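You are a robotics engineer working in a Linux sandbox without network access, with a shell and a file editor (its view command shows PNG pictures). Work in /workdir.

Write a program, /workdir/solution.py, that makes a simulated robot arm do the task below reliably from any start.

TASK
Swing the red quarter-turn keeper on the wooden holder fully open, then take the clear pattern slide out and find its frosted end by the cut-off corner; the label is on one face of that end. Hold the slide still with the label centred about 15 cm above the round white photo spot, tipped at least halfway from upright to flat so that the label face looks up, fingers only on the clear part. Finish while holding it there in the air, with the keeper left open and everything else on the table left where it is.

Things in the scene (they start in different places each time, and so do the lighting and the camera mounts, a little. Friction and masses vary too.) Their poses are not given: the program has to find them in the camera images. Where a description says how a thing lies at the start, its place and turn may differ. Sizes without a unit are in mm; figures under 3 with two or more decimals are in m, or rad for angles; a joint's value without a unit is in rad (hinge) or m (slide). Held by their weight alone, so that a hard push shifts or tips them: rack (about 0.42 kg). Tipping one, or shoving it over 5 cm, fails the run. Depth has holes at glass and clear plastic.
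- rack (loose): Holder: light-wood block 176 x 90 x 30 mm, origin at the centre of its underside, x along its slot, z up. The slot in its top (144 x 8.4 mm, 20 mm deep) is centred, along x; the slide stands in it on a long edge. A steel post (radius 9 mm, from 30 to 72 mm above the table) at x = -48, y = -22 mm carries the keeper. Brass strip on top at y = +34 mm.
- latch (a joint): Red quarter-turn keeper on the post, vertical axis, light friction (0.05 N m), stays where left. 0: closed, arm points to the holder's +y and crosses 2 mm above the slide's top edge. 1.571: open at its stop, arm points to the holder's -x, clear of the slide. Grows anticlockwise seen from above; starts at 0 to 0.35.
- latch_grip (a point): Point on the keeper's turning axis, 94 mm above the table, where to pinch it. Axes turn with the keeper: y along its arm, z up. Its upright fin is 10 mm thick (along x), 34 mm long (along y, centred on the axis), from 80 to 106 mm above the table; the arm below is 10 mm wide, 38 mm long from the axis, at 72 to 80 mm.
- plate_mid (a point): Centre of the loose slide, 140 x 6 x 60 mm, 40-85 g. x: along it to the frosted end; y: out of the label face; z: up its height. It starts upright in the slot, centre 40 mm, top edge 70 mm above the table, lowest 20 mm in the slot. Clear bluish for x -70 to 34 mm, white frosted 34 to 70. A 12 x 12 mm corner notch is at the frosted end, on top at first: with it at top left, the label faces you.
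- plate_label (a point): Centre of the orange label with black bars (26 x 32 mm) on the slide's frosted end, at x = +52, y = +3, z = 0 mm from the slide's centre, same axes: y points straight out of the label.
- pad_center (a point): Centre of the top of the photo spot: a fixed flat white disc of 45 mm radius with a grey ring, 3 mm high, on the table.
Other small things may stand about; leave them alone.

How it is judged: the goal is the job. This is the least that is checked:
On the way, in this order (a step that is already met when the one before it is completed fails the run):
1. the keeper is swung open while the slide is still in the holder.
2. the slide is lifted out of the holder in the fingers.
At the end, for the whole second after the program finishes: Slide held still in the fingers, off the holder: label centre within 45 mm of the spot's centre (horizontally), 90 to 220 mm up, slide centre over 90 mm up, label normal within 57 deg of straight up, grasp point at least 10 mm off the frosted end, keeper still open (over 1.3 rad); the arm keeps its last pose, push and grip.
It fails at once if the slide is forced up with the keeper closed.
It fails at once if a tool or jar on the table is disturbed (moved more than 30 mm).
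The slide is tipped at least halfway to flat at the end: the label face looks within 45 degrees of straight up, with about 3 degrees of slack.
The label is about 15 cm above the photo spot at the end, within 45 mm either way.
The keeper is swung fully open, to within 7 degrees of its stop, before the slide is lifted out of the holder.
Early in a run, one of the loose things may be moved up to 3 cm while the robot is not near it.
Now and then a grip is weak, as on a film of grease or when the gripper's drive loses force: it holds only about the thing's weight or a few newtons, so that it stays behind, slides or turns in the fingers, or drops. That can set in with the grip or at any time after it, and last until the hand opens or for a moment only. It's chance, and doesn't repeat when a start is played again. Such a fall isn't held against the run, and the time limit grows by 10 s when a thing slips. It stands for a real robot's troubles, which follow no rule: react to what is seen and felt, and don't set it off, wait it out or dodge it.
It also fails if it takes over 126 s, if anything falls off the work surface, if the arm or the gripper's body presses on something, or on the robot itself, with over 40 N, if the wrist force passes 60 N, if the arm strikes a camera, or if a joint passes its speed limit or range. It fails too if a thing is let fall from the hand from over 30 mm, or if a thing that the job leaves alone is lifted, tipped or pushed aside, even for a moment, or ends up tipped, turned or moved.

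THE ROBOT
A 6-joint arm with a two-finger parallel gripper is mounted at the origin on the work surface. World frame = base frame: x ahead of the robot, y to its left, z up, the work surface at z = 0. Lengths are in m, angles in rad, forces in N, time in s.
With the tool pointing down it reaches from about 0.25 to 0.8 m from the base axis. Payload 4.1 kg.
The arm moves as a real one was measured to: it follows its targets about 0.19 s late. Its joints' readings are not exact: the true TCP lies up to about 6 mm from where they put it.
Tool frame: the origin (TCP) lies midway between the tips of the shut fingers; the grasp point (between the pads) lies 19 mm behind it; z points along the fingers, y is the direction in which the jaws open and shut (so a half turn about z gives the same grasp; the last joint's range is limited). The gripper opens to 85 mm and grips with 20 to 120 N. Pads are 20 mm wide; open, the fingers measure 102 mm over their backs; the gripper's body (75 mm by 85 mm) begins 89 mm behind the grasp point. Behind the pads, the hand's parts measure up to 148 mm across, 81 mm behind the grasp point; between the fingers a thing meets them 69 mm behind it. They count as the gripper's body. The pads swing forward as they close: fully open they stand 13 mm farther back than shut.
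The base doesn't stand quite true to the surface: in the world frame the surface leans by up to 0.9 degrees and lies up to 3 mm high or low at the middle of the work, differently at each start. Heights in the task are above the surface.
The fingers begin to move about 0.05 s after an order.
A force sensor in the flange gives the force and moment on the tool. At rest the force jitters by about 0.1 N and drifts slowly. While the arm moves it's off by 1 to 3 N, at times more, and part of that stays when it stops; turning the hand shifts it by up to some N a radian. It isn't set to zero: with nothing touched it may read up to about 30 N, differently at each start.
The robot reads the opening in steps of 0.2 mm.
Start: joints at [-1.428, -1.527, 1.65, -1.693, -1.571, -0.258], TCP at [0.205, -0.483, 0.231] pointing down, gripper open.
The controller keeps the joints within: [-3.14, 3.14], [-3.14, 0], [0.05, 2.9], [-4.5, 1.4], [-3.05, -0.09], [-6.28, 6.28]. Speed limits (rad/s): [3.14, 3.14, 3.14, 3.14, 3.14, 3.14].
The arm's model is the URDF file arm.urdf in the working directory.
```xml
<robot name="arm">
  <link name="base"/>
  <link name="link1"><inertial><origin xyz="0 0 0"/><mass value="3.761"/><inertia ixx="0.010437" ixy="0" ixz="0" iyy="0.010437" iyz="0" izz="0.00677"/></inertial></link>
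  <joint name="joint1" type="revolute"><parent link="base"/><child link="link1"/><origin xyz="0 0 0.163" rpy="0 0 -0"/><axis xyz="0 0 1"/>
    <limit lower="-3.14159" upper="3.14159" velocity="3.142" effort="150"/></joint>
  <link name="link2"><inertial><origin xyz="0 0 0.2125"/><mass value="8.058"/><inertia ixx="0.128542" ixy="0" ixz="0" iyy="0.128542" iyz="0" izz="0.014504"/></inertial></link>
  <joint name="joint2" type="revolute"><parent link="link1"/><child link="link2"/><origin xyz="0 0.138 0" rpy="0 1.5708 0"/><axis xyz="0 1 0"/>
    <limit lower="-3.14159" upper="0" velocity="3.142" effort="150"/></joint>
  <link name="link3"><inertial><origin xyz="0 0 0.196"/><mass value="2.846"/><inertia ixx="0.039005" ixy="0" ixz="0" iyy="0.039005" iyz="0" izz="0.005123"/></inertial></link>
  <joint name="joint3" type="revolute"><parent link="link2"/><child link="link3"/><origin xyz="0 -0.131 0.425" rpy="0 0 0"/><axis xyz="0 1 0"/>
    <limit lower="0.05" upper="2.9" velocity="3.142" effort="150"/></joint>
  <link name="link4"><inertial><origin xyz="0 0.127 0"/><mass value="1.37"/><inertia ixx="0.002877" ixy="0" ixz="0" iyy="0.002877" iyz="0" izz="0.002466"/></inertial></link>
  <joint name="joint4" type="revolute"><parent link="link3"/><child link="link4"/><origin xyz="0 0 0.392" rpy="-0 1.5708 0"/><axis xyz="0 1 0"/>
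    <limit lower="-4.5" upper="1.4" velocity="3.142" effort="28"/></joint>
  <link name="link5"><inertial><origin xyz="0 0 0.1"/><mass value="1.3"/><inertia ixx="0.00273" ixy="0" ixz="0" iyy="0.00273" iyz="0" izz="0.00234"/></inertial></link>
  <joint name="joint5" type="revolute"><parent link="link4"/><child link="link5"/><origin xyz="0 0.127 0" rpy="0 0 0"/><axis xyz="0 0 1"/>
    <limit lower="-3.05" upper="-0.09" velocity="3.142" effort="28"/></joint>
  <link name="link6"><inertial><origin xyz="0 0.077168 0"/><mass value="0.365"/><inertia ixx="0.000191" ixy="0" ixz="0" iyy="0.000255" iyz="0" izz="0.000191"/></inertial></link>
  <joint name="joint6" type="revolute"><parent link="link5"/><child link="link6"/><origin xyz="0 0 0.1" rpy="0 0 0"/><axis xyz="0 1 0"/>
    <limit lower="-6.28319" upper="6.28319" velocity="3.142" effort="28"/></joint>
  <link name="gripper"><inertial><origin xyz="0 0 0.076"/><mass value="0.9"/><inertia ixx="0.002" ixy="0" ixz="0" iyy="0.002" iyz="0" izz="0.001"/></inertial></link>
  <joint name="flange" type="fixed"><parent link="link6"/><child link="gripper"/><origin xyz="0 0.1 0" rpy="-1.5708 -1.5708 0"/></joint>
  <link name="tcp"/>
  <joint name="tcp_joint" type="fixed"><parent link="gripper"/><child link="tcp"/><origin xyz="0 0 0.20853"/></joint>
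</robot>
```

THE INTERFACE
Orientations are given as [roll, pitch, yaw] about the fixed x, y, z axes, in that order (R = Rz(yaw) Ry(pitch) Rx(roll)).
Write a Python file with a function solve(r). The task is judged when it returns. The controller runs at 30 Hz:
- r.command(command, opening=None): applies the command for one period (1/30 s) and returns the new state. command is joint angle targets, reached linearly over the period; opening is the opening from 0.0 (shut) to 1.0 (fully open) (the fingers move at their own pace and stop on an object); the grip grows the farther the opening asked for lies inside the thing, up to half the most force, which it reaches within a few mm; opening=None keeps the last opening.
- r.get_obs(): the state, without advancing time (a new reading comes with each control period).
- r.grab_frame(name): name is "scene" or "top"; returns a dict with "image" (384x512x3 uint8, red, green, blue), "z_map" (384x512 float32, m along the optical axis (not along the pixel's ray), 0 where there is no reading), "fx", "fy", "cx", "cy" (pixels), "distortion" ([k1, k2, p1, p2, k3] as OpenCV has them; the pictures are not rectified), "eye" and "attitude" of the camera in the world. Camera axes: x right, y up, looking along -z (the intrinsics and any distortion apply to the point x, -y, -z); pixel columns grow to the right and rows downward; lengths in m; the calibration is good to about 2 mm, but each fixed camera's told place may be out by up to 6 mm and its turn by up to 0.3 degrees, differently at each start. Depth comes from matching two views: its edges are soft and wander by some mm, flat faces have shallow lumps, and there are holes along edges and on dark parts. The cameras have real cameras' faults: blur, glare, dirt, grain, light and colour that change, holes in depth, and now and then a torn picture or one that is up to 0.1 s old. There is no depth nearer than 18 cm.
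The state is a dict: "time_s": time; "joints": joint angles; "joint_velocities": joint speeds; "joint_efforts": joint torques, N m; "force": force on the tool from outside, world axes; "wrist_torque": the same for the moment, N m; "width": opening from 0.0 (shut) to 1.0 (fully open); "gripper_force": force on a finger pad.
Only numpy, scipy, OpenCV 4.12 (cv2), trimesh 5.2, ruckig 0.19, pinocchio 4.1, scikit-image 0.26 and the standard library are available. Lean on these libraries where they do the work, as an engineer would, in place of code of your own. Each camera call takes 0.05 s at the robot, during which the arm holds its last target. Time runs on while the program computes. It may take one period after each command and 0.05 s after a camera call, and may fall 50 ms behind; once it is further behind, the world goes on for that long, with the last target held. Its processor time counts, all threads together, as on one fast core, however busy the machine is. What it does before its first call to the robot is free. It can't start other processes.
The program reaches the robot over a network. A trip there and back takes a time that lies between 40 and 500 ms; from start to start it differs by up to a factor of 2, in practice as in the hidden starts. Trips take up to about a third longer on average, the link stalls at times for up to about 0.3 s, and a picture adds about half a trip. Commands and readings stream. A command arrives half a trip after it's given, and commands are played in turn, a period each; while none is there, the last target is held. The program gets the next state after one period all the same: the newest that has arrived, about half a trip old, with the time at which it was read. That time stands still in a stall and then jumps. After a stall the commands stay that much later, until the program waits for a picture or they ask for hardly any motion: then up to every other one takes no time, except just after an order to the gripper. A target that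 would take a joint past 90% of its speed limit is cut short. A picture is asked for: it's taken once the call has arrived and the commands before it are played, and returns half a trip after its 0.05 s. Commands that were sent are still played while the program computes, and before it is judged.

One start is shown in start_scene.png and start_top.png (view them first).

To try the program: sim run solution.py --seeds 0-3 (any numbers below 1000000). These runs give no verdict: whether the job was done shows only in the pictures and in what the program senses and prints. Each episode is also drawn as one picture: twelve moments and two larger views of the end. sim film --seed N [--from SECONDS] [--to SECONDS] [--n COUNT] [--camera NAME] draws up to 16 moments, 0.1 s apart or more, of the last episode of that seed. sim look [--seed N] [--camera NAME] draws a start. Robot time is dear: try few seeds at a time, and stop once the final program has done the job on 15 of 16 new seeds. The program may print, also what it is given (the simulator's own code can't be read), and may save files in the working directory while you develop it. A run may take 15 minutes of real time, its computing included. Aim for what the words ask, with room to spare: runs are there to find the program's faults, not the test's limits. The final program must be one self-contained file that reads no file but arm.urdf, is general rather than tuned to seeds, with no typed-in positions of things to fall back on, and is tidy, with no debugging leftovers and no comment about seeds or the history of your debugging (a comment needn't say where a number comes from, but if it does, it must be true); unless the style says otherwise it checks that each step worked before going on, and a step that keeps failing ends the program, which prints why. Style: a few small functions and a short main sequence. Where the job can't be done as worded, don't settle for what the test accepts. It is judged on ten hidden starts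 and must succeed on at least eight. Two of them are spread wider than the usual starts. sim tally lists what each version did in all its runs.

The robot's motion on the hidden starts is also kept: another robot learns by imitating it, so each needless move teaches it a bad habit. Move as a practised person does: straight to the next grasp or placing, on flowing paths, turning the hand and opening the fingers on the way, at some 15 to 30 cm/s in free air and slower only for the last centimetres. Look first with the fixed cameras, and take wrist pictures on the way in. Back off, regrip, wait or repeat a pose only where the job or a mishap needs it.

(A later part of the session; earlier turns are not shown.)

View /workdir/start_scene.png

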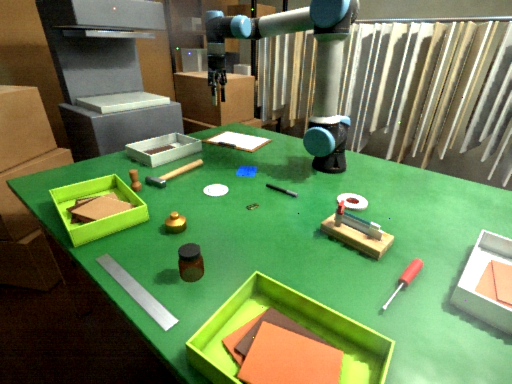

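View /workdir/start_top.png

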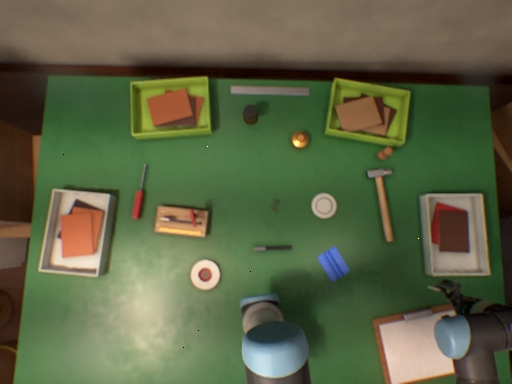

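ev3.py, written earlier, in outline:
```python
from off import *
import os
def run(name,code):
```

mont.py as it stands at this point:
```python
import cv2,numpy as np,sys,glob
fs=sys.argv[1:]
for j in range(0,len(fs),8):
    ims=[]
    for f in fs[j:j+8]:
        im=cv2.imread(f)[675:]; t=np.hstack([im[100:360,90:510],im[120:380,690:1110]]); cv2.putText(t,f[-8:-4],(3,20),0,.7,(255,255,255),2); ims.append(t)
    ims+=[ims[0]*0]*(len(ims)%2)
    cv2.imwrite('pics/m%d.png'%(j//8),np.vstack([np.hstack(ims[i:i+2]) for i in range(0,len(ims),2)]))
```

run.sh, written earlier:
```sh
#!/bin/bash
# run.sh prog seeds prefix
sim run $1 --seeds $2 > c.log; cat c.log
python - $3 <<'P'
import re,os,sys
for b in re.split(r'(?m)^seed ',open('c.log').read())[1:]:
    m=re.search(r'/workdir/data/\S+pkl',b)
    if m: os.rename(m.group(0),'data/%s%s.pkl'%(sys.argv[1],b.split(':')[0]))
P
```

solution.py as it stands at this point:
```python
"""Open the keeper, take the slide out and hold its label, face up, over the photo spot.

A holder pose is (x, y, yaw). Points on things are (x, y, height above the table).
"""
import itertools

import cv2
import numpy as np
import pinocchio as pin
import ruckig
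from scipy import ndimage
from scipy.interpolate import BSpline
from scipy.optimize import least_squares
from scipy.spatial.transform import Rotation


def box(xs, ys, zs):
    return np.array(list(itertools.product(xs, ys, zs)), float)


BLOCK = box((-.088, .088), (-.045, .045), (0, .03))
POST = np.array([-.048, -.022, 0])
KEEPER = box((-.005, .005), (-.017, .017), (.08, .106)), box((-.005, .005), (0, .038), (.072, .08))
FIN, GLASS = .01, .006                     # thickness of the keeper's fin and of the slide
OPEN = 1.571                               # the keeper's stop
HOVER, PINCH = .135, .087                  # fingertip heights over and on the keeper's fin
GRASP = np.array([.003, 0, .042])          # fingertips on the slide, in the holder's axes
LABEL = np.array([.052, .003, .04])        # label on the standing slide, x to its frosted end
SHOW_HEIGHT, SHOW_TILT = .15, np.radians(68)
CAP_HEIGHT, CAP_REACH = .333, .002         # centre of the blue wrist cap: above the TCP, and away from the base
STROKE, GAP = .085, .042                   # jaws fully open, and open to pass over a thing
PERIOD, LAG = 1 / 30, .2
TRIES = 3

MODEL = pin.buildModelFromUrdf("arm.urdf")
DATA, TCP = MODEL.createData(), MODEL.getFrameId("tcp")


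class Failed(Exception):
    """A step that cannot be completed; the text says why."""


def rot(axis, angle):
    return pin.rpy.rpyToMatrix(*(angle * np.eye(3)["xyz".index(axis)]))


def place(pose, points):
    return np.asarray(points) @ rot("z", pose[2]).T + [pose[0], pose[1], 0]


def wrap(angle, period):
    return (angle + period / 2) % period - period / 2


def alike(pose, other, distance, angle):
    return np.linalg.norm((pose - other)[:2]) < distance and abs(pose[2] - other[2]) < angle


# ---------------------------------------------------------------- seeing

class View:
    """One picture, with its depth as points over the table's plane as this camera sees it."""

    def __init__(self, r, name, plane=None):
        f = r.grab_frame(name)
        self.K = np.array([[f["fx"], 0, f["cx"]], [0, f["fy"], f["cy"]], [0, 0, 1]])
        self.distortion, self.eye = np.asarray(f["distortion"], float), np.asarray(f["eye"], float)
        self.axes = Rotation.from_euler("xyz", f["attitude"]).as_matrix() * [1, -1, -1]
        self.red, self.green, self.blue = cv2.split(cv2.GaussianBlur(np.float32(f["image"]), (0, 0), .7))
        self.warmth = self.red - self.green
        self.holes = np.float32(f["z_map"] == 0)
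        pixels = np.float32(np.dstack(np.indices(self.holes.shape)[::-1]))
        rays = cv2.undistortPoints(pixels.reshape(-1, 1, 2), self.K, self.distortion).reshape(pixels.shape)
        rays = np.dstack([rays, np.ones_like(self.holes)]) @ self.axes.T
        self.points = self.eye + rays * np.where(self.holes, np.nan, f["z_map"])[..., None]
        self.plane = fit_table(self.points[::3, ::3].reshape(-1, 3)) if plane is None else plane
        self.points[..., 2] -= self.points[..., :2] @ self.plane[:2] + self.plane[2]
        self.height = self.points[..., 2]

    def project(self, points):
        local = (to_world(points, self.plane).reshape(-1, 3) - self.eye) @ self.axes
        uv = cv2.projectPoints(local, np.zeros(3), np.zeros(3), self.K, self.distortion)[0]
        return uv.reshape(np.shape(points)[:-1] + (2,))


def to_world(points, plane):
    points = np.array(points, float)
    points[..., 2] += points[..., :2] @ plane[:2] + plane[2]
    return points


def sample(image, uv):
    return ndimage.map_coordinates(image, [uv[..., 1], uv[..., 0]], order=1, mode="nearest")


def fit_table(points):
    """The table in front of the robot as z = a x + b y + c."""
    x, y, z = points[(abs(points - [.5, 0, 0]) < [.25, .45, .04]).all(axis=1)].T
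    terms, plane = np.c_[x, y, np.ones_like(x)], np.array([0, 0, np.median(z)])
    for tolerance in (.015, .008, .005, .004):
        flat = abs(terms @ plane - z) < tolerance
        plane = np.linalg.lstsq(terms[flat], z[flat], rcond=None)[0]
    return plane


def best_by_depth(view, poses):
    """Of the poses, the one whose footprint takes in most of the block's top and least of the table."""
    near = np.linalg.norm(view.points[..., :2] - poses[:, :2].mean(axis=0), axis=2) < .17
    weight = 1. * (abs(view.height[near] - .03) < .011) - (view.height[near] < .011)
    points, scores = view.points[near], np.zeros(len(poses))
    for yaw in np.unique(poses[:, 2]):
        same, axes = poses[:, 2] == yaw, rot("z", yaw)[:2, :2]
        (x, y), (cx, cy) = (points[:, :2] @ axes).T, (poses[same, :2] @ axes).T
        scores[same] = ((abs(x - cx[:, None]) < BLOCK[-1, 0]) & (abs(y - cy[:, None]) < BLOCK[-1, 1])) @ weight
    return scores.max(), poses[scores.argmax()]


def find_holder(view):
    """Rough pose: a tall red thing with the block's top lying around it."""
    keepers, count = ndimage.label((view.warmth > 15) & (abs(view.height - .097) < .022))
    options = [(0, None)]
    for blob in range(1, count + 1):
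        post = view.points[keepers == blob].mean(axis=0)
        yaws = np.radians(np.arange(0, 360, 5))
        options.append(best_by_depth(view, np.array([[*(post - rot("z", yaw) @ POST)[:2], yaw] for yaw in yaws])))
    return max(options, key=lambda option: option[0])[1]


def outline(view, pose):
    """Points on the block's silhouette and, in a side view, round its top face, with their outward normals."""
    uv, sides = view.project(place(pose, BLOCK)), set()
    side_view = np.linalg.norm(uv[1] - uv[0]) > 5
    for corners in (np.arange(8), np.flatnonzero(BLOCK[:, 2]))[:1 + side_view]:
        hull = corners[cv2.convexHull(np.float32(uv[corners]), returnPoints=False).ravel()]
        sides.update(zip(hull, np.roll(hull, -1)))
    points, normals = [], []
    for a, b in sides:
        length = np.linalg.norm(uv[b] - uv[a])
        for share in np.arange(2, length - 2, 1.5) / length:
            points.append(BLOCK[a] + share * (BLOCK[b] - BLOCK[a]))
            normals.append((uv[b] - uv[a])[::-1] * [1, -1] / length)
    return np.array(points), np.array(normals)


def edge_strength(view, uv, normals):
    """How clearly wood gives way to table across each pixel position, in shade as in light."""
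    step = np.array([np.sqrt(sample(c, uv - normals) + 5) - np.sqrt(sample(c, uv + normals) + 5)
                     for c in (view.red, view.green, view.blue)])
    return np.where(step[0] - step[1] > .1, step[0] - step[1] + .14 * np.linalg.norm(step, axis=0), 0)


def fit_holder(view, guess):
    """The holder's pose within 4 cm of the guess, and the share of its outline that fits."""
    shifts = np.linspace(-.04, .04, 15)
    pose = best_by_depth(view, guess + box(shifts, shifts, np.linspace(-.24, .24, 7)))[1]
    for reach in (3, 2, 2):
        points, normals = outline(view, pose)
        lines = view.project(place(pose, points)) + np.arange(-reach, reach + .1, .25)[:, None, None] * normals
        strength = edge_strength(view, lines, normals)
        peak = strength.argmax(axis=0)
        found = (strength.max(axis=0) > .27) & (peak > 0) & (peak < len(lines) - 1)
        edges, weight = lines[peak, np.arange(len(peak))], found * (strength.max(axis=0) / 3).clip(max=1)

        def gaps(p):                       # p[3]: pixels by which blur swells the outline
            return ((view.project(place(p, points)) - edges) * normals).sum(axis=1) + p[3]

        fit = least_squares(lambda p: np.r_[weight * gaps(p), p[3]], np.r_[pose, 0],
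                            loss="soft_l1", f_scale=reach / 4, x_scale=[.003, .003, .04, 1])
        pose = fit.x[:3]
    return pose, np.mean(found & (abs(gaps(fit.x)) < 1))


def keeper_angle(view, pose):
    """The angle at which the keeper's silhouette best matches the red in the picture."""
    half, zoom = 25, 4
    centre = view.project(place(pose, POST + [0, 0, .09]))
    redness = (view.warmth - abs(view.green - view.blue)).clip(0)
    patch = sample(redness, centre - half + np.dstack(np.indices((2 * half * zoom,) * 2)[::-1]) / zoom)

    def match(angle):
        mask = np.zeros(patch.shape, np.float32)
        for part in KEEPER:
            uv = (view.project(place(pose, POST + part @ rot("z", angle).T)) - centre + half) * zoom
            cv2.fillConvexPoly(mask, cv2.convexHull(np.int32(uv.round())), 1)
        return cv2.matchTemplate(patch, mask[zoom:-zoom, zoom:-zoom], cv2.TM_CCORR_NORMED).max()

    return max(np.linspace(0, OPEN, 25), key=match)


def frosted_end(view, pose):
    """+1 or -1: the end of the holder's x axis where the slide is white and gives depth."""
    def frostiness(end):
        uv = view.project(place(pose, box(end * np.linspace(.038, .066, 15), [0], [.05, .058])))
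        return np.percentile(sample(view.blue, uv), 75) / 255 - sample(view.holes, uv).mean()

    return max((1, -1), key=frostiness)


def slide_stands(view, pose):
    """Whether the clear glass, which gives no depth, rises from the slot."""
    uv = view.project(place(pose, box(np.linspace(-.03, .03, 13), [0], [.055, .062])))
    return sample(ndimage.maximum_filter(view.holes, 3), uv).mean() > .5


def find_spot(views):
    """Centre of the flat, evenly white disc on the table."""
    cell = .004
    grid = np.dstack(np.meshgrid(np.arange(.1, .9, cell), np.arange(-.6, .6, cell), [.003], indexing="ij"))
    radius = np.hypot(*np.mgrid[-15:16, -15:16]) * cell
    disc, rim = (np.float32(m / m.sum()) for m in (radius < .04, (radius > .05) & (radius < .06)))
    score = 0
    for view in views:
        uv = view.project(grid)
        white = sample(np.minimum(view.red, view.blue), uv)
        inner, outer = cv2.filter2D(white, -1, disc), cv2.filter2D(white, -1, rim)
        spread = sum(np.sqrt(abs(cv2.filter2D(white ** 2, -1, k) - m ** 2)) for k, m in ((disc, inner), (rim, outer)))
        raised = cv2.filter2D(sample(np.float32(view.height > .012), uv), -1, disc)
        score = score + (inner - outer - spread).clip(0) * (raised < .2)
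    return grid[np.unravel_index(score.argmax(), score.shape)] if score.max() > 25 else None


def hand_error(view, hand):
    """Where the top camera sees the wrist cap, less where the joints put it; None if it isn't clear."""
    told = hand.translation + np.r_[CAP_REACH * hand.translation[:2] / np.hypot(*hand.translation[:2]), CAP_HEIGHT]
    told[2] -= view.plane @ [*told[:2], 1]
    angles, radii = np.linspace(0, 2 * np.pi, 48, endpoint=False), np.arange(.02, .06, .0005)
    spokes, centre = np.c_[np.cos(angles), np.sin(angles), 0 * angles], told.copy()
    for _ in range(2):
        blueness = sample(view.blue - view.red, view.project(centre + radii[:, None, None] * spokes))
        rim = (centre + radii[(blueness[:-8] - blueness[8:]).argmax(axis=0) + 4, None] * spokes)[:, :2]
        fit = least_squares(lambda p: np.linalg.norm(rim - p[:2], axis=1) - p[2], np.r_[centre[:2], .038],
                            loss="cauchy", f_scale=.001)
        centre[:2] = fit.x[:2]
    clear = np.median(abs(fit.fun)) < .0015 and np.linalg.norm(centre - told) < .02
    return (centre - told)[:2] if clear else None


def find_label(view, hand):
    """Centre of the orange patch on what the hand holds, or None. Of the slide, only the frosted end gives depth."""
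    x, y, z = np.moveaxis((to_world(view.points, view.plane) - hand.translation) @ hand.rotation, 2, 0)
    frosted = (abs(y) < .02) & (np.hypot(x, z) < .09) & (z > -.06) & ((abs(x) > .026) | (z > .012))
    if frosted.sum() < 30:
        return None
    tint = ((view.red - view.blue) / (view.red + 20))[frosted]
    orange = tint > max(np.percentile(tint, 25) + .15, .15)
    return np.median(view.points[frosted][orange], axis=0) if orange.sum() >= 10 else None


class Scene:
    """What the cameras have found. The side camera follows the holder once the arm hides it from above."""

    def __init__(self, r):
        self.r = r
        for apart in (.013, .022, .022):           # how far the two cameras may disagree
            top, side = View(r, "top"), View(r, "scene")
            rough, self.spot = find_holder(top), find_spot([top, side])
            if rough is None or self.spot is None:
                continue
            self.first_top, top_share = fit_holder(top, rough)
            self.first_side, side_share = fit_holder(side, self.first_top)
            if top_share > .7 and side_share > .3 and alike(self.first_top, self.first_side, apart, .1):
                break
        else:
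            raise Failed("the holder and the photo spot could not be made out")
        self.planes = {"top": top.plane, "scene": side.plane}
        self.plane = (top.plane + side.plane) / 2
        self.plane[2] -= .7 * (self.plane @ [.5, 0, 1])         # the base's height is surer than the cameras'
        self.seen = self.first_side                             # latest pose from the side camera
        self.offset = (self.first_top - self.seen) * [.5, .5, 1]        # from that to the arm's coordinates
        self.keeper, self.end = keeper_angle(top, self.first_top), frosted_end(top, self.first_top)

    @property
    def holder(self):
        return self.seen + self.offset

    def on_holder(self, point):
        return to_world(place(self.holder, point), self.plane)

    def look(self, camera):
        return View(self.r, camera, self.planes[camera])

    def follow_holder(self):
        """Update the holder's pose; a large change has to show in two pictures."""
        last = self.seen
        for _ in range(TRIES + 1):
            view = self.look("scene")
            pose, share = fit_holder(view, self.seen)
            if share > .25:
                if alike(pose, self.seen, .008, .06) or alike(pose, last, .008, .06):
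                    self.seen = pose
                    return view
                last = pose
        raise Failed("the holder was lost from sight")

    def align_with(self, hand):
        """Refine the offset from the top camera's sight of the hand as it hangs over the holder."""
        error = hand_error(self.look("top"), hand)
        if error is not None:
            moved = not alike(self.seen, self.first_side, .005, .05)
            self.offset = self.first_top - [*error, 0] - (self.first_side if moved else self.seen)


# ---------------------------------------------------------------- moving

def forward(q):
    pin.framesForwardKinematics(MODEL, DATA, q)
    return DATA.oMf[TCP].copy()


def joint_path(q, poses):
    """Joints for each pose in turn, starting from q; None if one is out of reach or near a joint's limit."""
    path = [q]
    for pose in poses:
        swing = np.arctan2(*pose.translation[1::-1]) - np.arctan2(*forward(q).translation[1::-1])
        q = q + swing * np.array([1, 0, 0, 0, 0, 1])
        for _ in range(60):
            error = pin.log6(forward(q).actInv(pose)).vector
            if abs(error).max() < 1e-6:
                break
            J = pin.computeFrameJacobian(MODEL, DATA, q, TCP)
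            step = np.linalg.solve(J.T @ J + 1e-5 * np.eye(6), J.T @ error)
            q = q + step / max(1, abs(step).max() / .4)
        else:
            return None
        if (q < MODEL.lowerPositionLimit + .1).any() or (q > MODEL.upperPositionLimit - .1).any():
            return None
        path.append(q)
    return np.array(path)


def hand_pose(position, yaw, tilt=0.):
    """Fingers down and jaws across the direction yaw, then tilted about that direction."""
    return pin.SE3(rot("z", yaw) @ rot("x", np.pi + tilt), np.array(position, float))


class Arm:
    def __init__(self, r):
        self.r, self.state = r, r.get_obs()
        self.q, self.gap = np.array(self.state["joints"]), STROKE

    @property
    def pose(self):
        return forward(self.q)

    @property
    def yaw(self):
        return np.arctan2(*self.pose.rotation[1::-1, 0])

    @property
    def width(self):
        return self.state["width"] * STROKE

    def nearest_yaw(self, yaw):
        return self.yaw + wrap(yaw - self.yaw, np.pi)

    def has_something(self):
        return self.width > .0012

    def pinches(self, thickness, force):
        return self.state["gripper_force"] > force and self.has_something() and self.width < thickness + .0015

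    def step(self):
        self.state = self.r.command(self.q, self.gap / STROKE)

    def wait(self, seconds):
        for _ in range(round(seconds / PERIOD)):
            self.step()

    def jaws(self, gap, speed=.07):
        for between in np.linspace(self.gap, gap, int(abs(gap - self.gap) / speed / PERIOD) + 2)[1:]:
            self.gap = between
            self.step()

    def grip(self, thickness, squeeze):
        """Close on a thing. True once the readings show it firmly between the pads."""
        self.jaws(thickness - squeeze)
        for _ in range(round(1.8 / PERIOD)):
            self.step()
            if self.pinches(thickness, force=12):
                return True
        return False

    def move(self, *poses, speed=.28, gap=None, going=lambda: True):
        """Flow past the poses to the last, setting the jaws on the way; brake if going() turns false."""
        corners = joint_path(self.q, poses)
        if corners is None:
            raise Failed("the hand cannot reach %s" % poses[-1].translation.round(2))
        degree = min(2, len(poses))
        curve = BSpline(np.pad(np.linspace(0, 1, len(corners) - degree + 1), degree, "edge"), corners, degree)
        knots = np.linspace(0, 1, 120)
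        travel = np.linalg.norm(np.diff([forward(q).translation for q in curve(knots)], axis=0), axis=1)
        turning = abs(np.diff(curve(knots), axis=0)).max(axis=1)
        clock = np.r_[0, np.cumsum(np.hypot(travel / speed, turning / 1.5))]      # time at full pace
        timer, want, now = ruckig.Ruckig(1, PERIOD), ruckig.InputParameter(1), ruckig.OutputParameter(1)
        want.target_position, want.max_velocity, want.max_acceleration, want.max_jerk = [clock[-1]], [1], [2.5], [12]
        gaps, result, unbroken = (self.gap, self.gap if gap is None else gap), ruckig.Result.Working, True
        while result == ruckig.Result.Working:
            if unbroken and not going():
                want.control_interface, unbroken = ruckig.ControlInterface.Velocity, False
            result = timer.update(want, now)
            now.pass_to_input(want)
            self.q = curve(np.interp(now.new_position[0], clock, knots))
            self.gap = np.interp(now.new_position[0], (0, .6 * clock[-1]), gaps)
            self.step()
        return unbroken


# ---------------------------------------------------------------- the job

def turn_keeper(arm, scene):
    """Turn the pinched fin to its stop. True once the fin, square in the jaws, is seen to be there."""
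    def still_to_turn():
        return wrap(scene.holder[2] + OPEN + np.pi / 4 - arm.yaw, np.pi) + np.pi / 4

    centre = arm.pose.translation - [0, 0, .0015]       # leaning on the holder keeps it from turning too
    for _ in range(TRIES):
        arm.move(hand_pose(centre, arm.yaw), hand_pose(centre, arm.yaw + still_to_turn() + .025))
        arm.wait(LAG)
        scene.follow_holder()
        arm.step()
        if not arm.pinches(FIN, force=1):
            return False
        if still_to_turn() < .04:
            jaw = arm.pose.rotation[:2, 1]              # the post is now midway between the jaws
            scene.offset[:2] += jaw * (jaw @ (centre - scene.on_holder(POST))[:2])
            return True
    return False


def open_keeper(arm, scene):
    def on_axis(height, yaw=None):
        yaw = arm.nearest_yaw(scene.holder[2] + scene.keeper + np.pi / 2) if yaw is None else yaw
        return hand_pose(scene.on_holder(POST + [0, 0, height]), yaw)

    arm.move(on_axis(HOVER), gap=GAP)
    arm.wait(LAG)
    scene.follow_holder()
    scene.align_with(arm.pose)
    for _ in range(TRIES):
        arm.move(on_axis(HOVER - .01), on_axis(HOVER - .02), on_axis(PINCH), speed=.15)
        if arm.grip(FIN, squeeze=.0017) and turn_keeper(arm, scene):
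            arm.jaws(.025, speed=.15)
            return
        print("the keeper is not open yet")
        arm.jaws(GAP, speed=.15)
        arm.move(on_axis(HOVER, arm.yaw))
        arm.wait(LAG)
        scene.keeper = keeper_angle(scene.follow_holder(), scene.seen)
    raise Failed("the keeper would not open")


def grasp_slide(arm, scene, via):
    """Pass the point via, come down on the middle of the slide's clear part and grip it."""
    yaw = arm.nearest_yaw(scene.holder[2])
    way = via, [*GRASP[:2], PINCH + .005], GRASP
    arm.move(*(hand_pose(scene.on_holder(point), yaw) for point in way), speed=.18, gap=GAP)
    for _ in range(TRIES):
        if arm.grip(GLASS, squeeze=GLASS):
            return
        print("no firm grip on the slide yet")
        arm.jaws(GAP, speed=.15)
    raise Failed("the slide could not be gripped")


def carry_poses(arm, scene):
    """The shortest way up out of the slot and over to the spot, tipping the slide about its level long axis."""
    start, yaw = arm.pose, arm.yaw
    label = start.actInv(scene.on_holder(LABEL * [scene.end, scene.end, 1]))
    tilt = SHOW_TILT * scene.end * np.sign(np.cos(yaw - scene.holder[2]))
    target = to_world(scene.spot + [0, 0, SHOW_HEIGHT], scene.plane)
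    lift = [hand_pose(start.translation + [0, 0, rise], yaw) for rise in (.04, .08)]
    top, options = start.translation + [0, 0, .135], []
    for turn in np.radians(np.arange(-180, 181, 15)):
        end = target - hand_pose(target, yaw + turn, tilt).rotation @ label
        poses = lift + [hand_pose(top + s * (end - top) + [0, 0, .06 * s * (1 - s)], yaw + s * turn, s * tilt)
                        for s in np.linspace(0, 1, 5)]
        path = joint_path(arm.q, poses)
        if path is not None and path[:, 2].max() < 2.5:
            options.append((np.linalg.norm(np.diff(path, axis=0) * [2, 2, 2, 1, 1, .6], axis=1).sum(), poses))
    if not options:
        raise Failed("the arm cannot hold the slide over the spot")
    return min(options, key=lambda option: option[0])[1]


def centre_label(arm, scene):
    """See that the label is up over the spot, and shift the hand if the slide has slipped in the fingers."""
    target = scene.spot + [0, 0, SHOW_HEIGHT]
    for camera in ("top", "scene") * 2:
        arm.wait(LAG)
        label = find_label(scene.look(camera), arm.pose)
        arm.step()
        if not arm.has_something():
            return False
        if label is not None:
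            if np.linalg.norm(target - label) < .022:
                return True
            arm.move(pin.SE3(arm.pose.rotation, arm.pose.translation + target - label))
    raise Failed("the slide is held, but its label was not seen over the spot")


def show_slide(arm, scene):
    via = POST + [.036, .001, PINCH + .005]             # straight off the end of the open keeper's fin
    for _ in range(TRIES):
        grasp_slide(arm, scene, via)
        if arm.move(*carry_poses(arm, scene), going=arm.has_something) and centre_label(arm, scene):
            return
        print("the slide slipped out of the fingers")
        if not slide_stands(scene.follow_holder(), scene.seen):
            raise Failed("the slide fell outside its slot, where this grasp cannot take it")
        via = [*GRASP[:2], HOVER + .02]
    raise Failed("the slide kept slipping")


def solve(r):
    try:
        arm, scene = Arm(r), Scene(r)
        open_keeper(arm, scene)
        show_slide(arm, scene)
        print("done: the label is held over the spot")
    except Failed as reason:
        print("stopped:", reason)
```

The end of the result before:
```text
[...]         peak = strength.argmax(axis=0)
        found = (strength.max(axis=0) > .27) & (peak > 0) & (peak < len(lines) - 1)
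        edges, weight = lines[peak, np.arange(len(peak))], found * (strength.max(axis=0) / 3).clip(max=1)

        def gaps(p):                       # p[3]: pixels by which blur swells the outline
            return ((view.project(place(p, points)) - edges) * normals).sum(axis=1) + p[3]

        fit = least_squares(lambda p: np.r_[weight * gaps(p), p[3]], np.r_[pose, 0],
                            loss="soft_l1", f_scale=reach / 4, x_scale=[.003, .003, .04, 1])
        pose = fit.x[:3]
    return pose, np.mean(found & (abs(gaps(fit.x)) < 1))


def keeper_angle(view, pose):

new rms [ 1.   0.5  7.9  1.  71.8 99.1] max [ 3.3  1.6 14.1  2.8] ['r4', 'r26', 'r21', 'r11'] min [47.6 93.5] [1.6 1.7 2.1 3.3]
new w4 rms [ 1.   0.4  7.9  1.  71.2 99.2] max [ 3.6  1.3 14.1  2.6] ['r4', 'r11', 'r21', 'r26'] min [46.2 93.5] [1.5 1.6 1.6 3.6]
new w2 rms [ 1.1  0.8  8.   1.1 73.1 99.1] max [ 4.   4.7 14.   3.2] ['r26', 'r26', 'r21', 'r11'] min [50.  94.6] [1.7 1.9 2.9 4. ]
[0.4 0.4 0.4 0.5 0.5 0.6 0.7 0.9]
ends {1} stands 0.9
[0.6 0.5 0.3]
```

```bash
cd /workdir; cat > ev5.py <<'E'
from ev3 import *
from scipy import ndimage
def f(v,p):
    uv=v.project(S.place(p,S.box(np.linspace(-.03,.03,13),[0],[.055,.062]))); a=S.sample(ndimage.maximum_filter(v.holes,3),uv).mean()
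    uv=v.project(S.place(p,S.box(np.linspace(-.066,.066,23),[0],[.055,.062])))
    b=S.sample(ndimage.maximum_filter(np.float32(~(v.height<.045)),3),uv).mean()
    return round(a,2),round(b,2)
print(sorted((*f(ss[-1],S.fit_holder(ss[-1],r0)[0]),k) for k,T,r0,ss in D)[:8], min(f(ss[-1],S.fit_holder(ss[-1],r0)[0])[1] for k,T,r0,ss in D))
for k,T,r0,ss in D:
    if k[0]=='k' and k not in('k38','k39'):
        x=pickle.load(open(f'data/{k}.pkl','rb'))['frames'][-1]; v=V(x,ss[0].plane); print(k,f(v,S.fit_holder(v,r0)[0]),end=' ')
E
python ev5.py
```

```text

[(np.float32(0.16), np.float32(1.0), 'k40'), (np.float32(0.36), np.float32(1.0), 'r0'), (np.float32(0.38), np.float32(1.0), 'k35'), (np.float32(0.46), np.float32(1.0), 'r11'), (np.float32(0.74), np.float32(1.0), 'r14'), (np.float32(0.84), np.float32(1.0), 'r23'), (np.float32(0.87), np.float32(1.0), 'r19'), (np.float32(0.88), np.float32(1.0), 'r15')] 0.95
k30 (np.float32(0.28), np.float32(0.25)) k31 (np.float32(0.74), np.float32(0.76)) k32 (np.float32(0.29), np.float32(0.44)) k33 (np.float32(0.25), np.float32(0.39)) k34 (np.float32(0.23), np.float32(0.18)) k35 (np.float32(0.48), np.float32(0.8)) k36 (np.float32(0.32), np.float32(0.31)) k37 (np.float32(0.56), np.float32(0.51)) k40 (np.float32(0.76), np.float32(0.69))
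```

```bash
cd /workdir; python - <<'E'
s=open('solution.py').read()
a=s.index('def slide_stands'); b=s.index('def find_spot')
s=s[:a]+'''def slide_stands(view, pose):
    """Whether something rises all along the slot: glass, which gives no depth, or a tall solid."""
    uv = view.project(place(pose, box(np.linspace(-.066, .066, 23), [0], [.055, .062])))
    return sample(ndimage.maximum_filter(view.holes + (view.height > .045), 3), uv).mean() > .85


'''+s[b:]
x="""    side_view = np.linalg.norm(uv[1] - uv[0]) > 5
    for corners in (np.arange(8), np.flatnonzero(BLOCK[:, 2]))[:1 + side_view]:
"""
assert x in s
s=s.replace(x,"""    whole, top = np.arange(8), np.flatnonzero(BLOCK[:, 2])
    for corners in (whole, top) if np.linalg.norm(uv[1] - uv[0]) > 5 else (whole,):
""")
open('solution.py','w').write(s)
E
./run.sh dev.py 1001 r | grep -v pkl; sim run solution.py --seeds 2000-2015 | grep -v printed | sed 's/(forces smoothed.*limit)//' | tee final.log | grep -v drawn; python mont.py pics/film_*_20??.png
```

View /workdir/pics/m0.png

View /workdir/pics/m1.png

```text
seed 1001: stopped at 17.52 s: the program stopped with an error, or used up its computing time (17.52 s, 0.45 s of it while the program computed)
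  peaks (forces smoothed over 0.04 s; joint_speed as a share of its limit): {'wrist_N': 19.45, 'joint_speed': 0.47}
  printed:
    Traceback (most recent call last):
      File "/workdir/dev.py", line 28, in solve
        try: S.solve(w)
             ~~~~~~~^^^
      File "/workdir/solution.py", line 518, in solve
        show_slide(arm, scene)
        ~~~~~~~~~~^^^^^^^^^^^^
      File "/workdir/solution.py", line 505, in show_slide
        if arm.move(*carry_poses(arm, scene), going=arm.has_something) and centre_label(arm, scene):
                                                                           ~~~~~~~~~~~~^^^^^^^^^^^^
      File "/workdir/solution.py", line 490, in centre_label
        label = find_label(scene.look(camera), arm.pose)
      File "/workdir/dev.py", line 20, in label
        l=fl(v,e); print('t %.1f label'%w.t(),None if l is None else (l-e)*1e3,'q',np.round(w.q*57.3)); return l
                                                                      ~^~
    ValueError: operands could not be broadcast together with shapes (3,) (4,4) 
    t 6.0 holder d [-1.1 -0.8  0.1] post d [-1.  -0.8] k 0.33
    holder [475.4 119.3 127.5] align [-0.6  3.6 -0.1] keeper 0.33 end 1 spot [ 548. -244.    3.]
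    True t 8.6 grip w 8.9 f 18.1
    t 11.0 holder d [-0.5  2.7  1.3] post d [0.  3.7] k 1.57
    True t 13.6 grip w 2.7 f 60.5
    carry force min 60.1 width 2.7..2.7
seed 1001 drawn, picture: /workdir/pics/film_79_1001.png
1 run
seed 2000: ran (17.01 s, 0.21 s of it while the program computed)
  peaks : {'wrist_N': 20.15, 'joint_speed': 0.47}
    done: the label is held over the spot
seed 2001: ran (18.49 s, 0.32 s of it while the program computed)
  peaks : {'wrist_N': 17.25, 'joint_speed': 0.47}
    done: the label is held over the spot
seed 2002: ran (19.48 s, 0.27 s of it while the program computed)
  peaks : {'wrist_N': 12.9, 'joint_speed': 0.47}
    done: the label is held over the spot
seed 2003: ran (20.26 s, 0.12 s of it while the program computed)
  peaks : {'wrist_N': 11.67, 'joint_speed': 0.47}
    done: the label is held over the spot
seed 2004: ran (22.38 s, 0.43 s of it while the program computed)
  peaks : {'wrist_N': 17.78, 'joint_speed': 0.47}
    stopped: the slide is held, but its label was not seen over the spot
seed 2005: ran (23.27 s, 0.43 s of it while the program computed)
  peaks : {'wrist_N': 12.96, 'joint_speed': 0.46}
    done: the label is held over the spot
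seed 2006: ran (21.09 s, 0.47 s of it while the program computed)
  peaks : {'wrist_N': 12.92, 'joint_speed': 0.47}
    done: the label is held over the spot
seed 2007: ran (23.63 s, 0.34 s of it while the program computed)
  peaks : {'wrist_N': 19.01, 'joint_speed': 0.47}
    the slide slipped out of the fingers
    done: the label is held over the spot
seed 2008: ran (17.74 s, 0.36 s of it while the program computed)
  peaks : {'wrist_N': 16.33, 'joint_speed': 0.47}
    done: the label is held over the spot
seed 2009: ran (20.74 s, 0.42 s of it while the program computed)
  peaks : {'wrist_N': 22.68, 'joint_speed': 0.47}
    done: the label is held over the spot
seed 2010: ran (19.71 s, 0.42 s of it while the program computed)
  peaks : {'wrist_N': 11.5, 'joint_speed': 0.47}
    done: the label is held over the spot
seed 2011: ran (21.21 s, 0.54 s of it while the program computed)
  peaks : {'wrist_N': 11.23, 'joint_speed': 0.47}
    done: the label is held over the spot
seed 2012: ran (21.99 s, 0.42 s of it while the program computed)
  peaks : {'wrist_N': 15.56, 'joint_speed': 0.47}
    done: the label is held over the spot
seed 2013: ran (18.29 s, 0.3 s of it while the program computed)
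  peaks : {'wrist_N': 15.21, 'joint_speed': 0.47}
    done: the label is held over the spot
seed 2014: ran (25.32 s, 0.48 s of it while the program computed)
  peaks : {'wrist_N': 15.4, 'joint_speed': 0.47}
    the slide slipped out of the fingers
    done: the label is held over the spot
seed 2015: ran (18.87 s, 0.15 s of it while the program computed)
  peaks : {'wrist_N': 17.29, 'joint_speed': 0.47}
    done: the label is held over the spot
16 run
```

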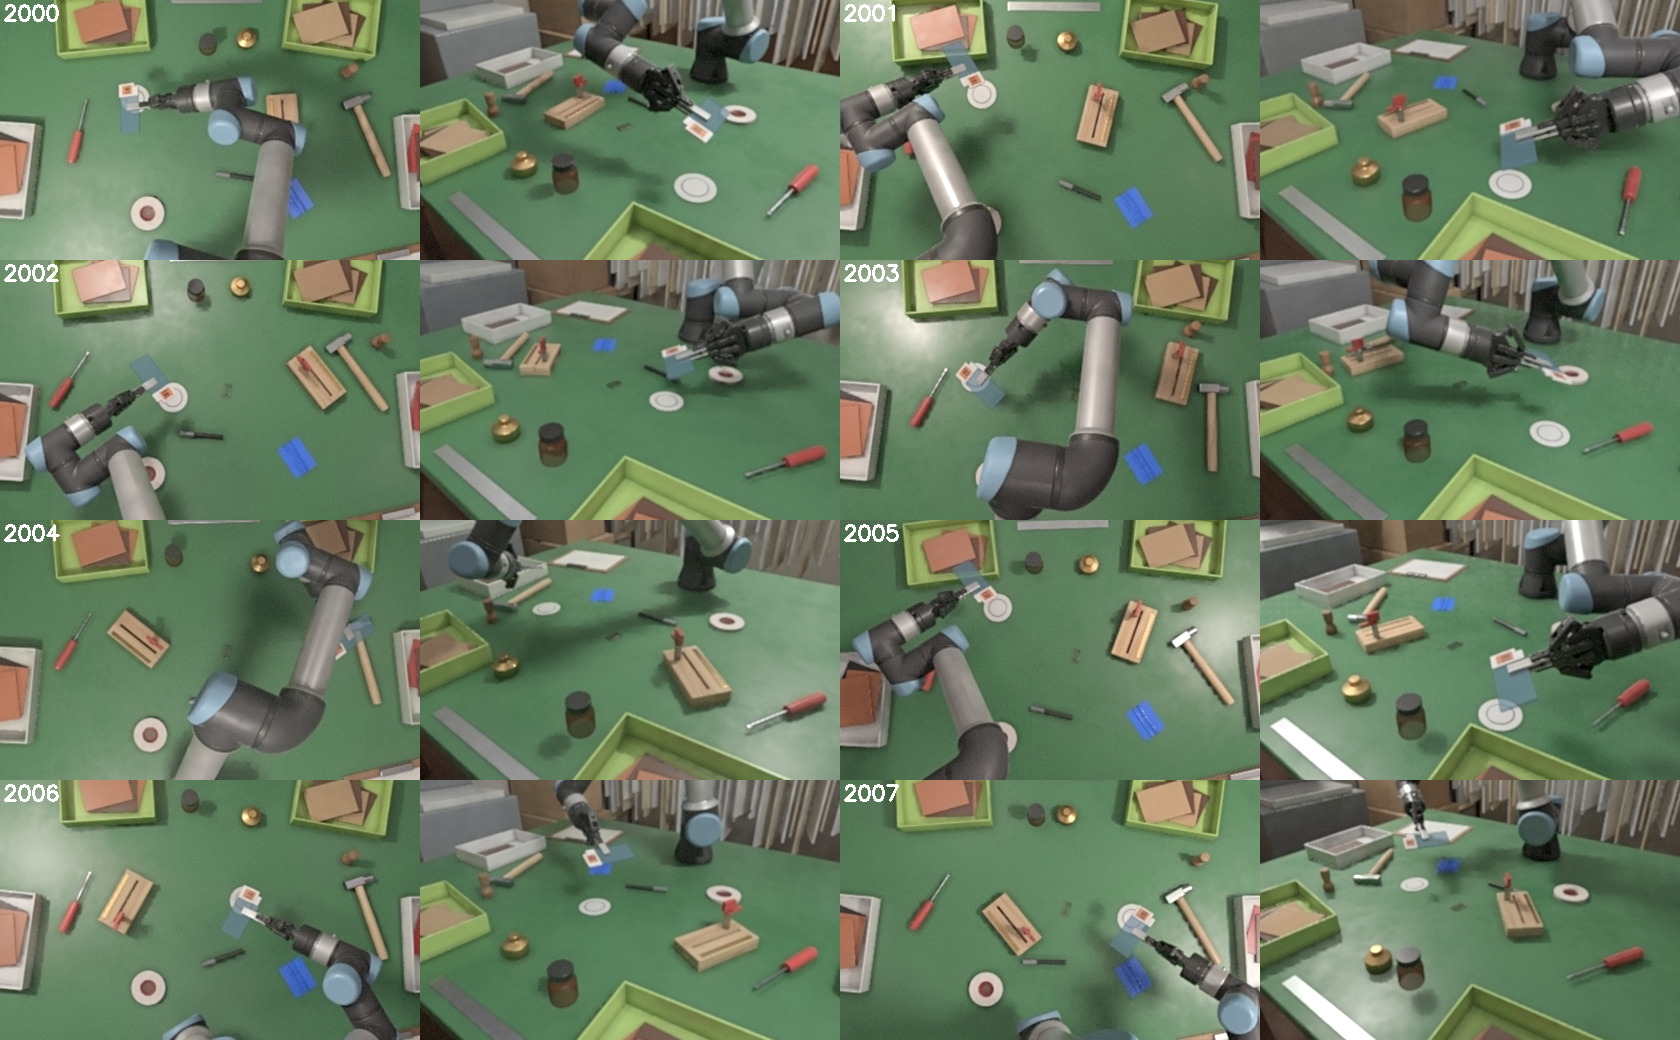

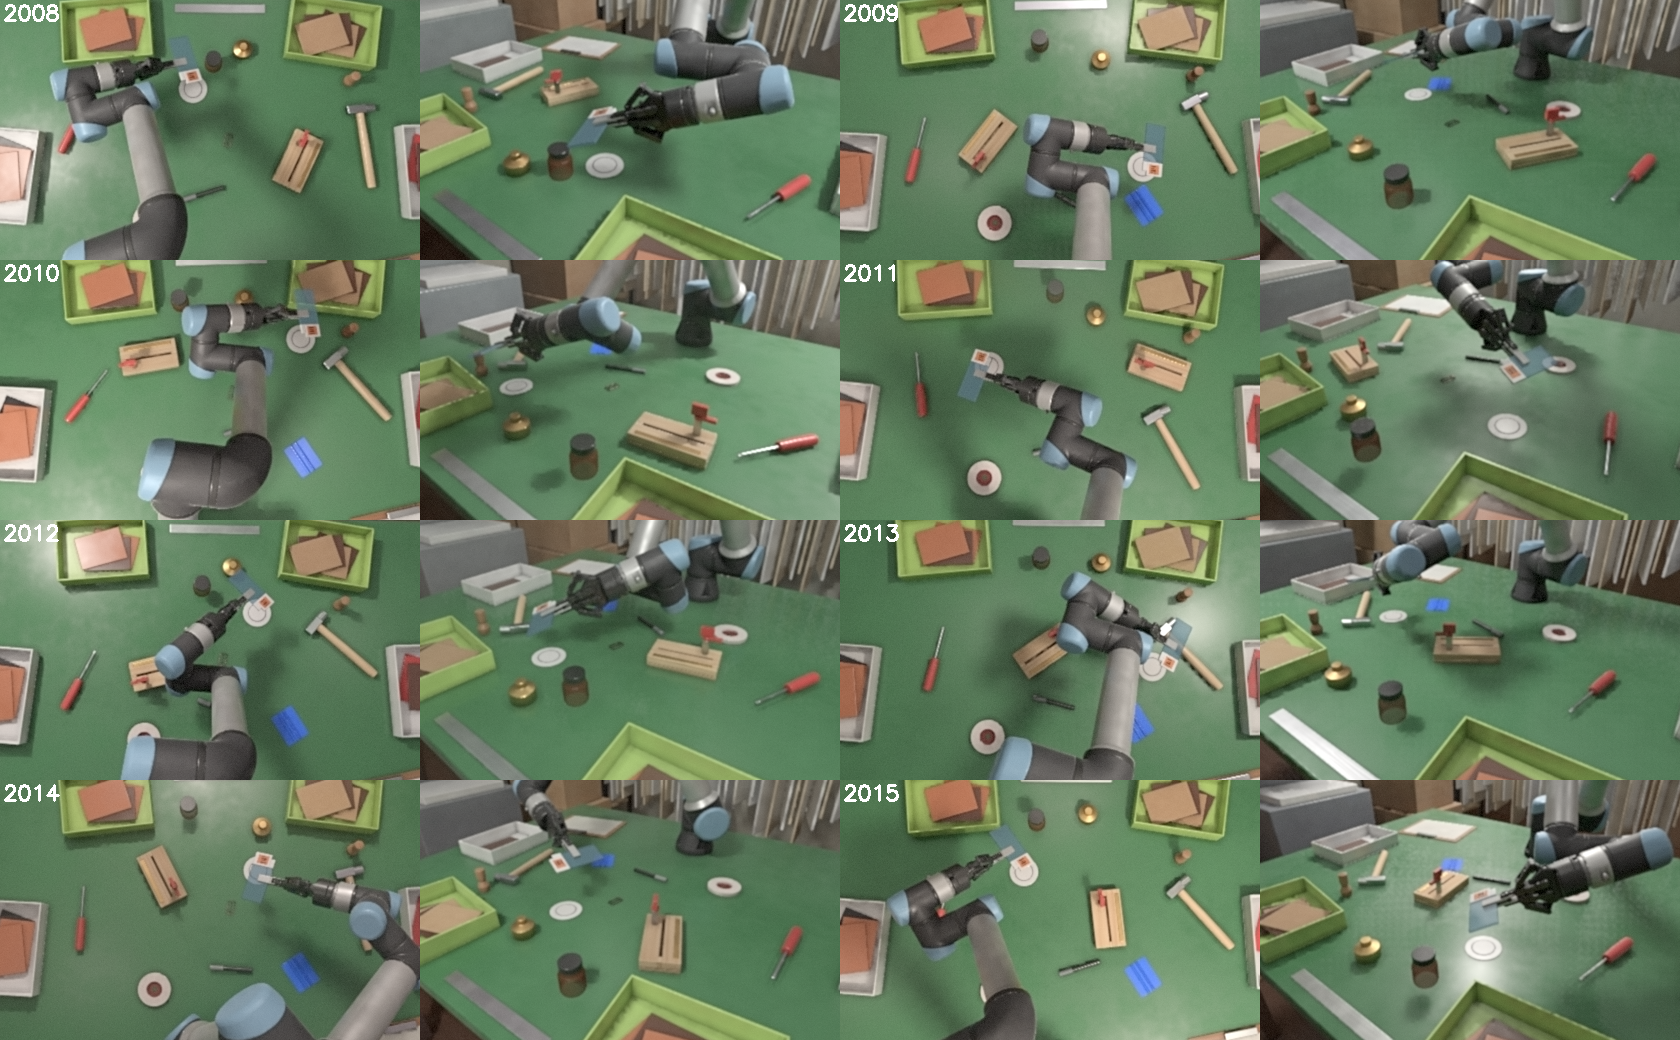

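```bash
cd /workdir; sim film --seed 2007 --from 11 --to 20 --n 12; sim film --seed 2014 --from 12 --to 21 --n 12; sim tally | tail -15; mkdir -p dev; mv $(ls *.py *.sh *.log | grep -v '^solution.py$') data dev/; rm -rf __pycache__; ls; wc -l solution.py; ls -t pics | head -3; ls pics/*2004*
```

```text
picture: /workdir/pics/part_0_2007.png
picture: /workdir/pics/part_1_2014.png
versions 1-2: 14 runs
version 3, exp1.py: 4 runs, on seeds 0-3; peak wrist force 6 N, highest fall 0 mm, largest shift of a thing to be left alone 0 mm
version 4, exp2.py: 3 runs, on seeds 0-2; peak wrist force 23 N, highest fall 0 mm, largest shift of a thing to be left alone 0 mm
version 5, dev.py: 16 runs, on seeds 0-15; peak wrist force 24 N, highest fall 0 mm, largest shift of a thing to be left alone 0 mm
version 6, dev.py: 12 runs, on seeds 16-27; peak wrist force 22 N, highest fall 0 mm, largest shift of a thing to be left alone 0 mm
version 7, slip_stay.py: 3 runs, on seeds 30-31,40; peak wrist force 23 N, highest fall 0 mm, largest shift of a thing to be left alone 0 mm
version 8, slip_low.py: 2 runs, on seeds 32-33; peak wrist force 14 N, highest fall 5 mm, largest shift of a thing to be left alone 0 mm
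version 9, slip_mid.py: 2 runs, on seeds 34-35; peak wrist force 20 N, highest fall 114 mm, largest shift of a thing to be left alone 8 mm
version 10, slip_late.py: 3 runs, on seeds 36-37; peak wrist force 17 N, highest fall 0 mm, largest shift of a thing to be left alone 0 mm
version 11, slip_fin.py: 2 runs, on seeds 38-39; peak wrist force 21 N, highest fall 0 mm, largest shift of a thing to be left alone 0 mm
version 12, solution.py: 16 runs, on seeds 1000-1015; peak wrist force 20 N, highest fall 0 mm, largest shift of a thing to be left alone 0 mm
version 13, dev.py: 2 runs, on seeds 1001; peak wrist force 20 N, highest fall 0 mm, largest shift of a thing to be left alone 0 mm
version 14, solution.py as it stands: 16 runs, on seeds 2000-2015; peak wrist force 23 N, highest fall 0 mm, largest shift of a thing to be left alone 0 mm
arm.urdf
dev
pics
solution.py
start_scene.png
start_top.png
521 solution.py
part_1_2014.png
part_0_2007.png
m1.png
pics/film_95_2004.png
```

View /workdir/pics/part_0_2007.png

View /workdir/pics/part_1_2014.png

View /workdir/pics/film_95_2004.png

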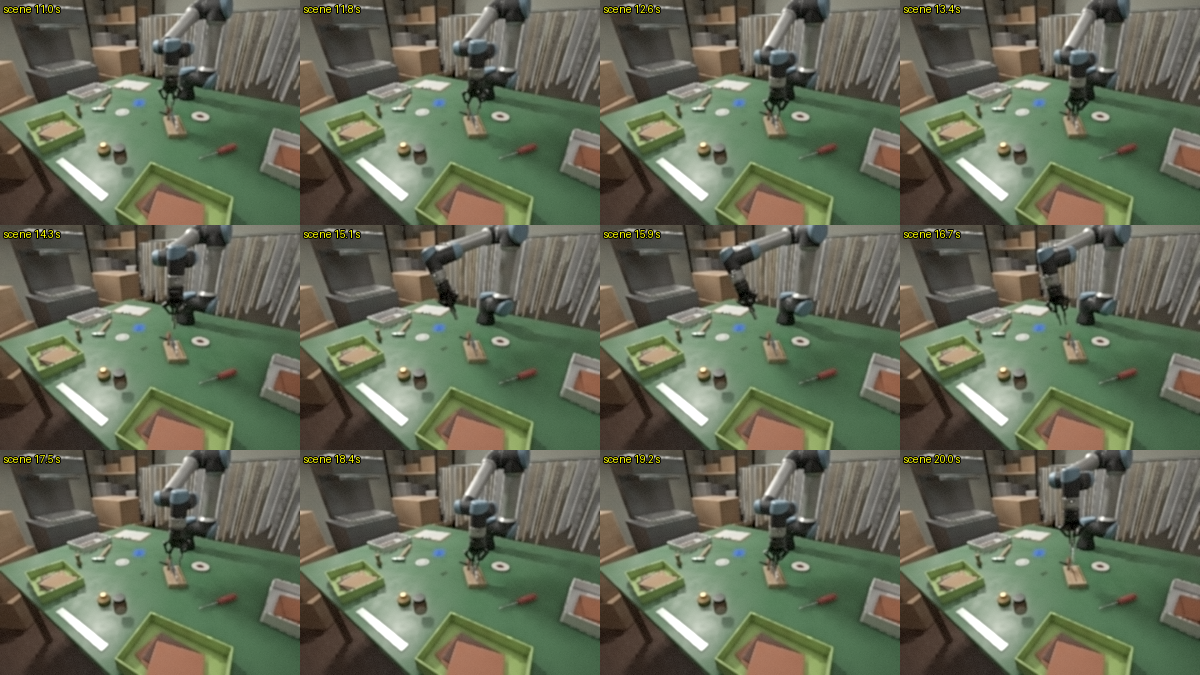

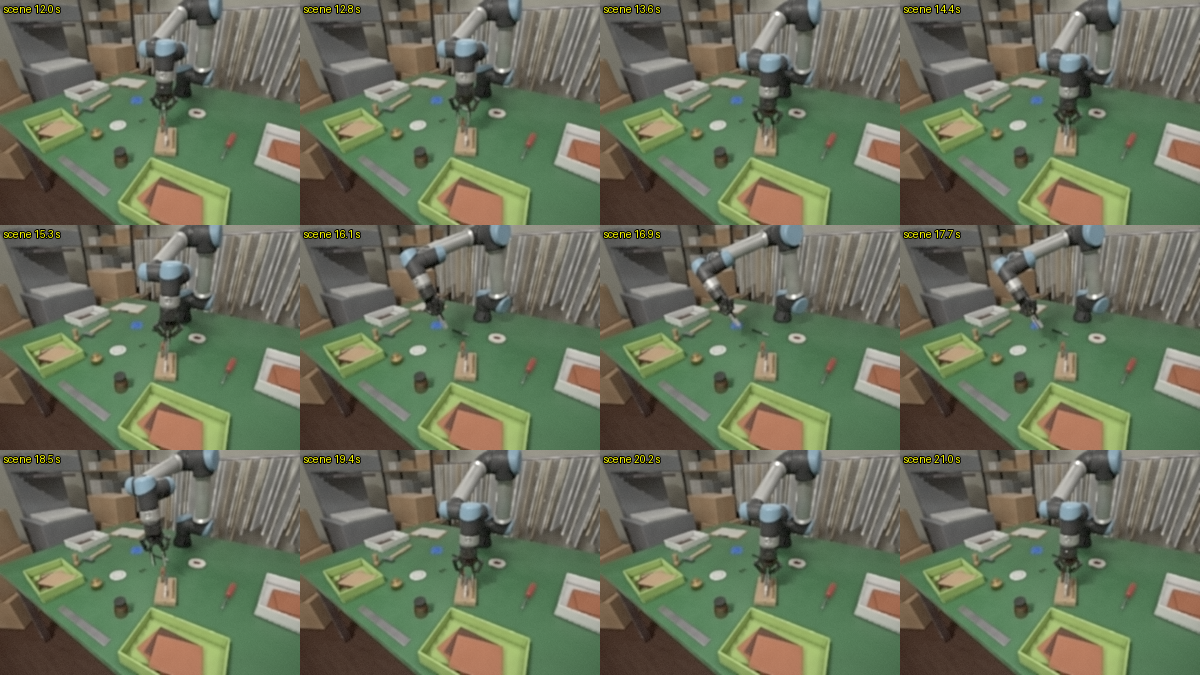

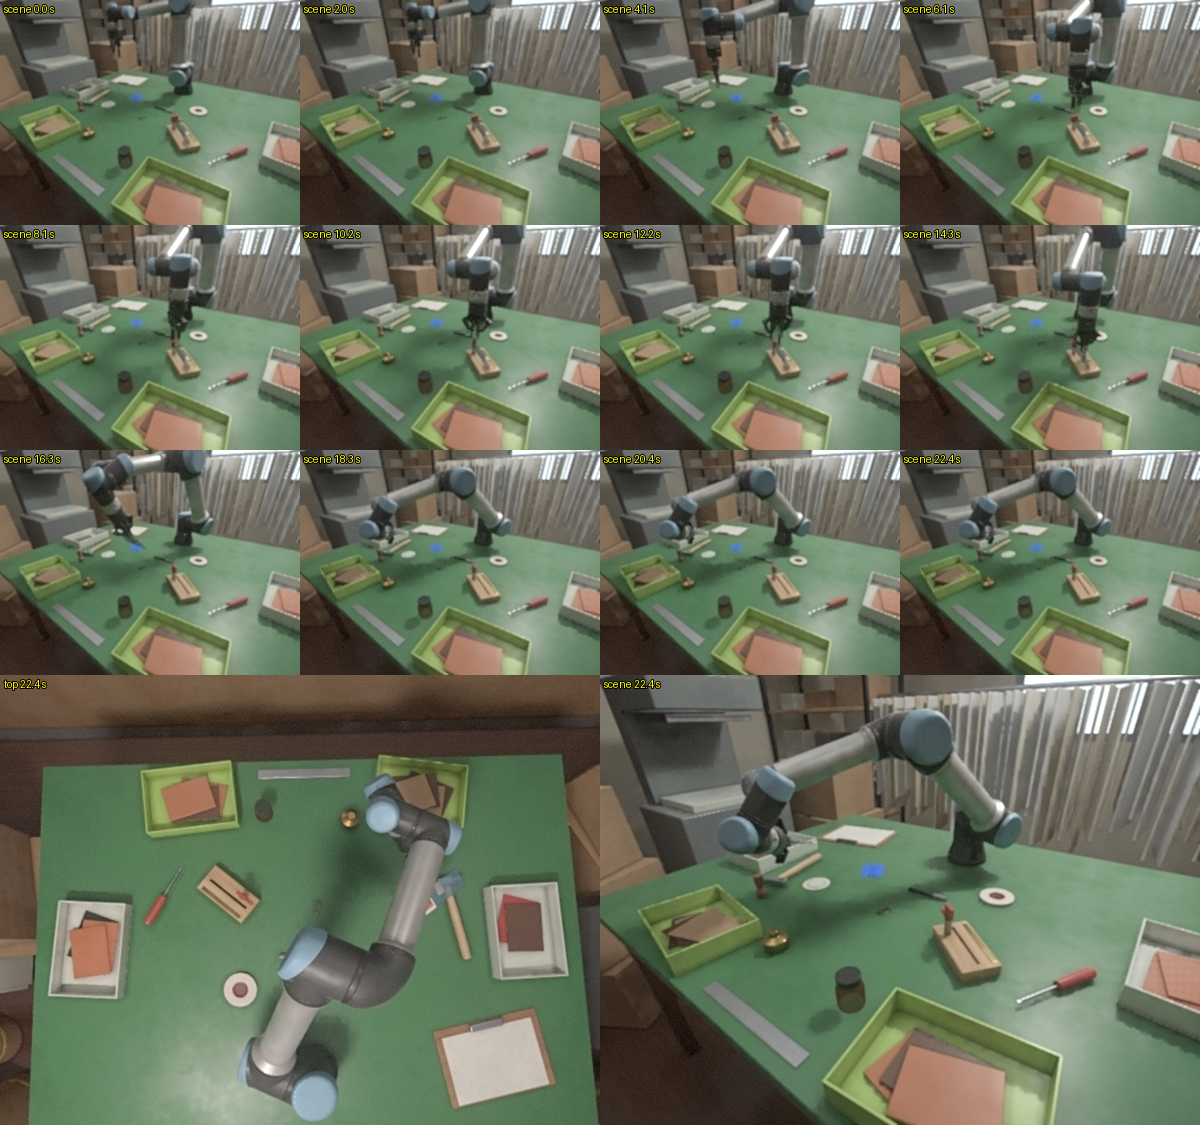

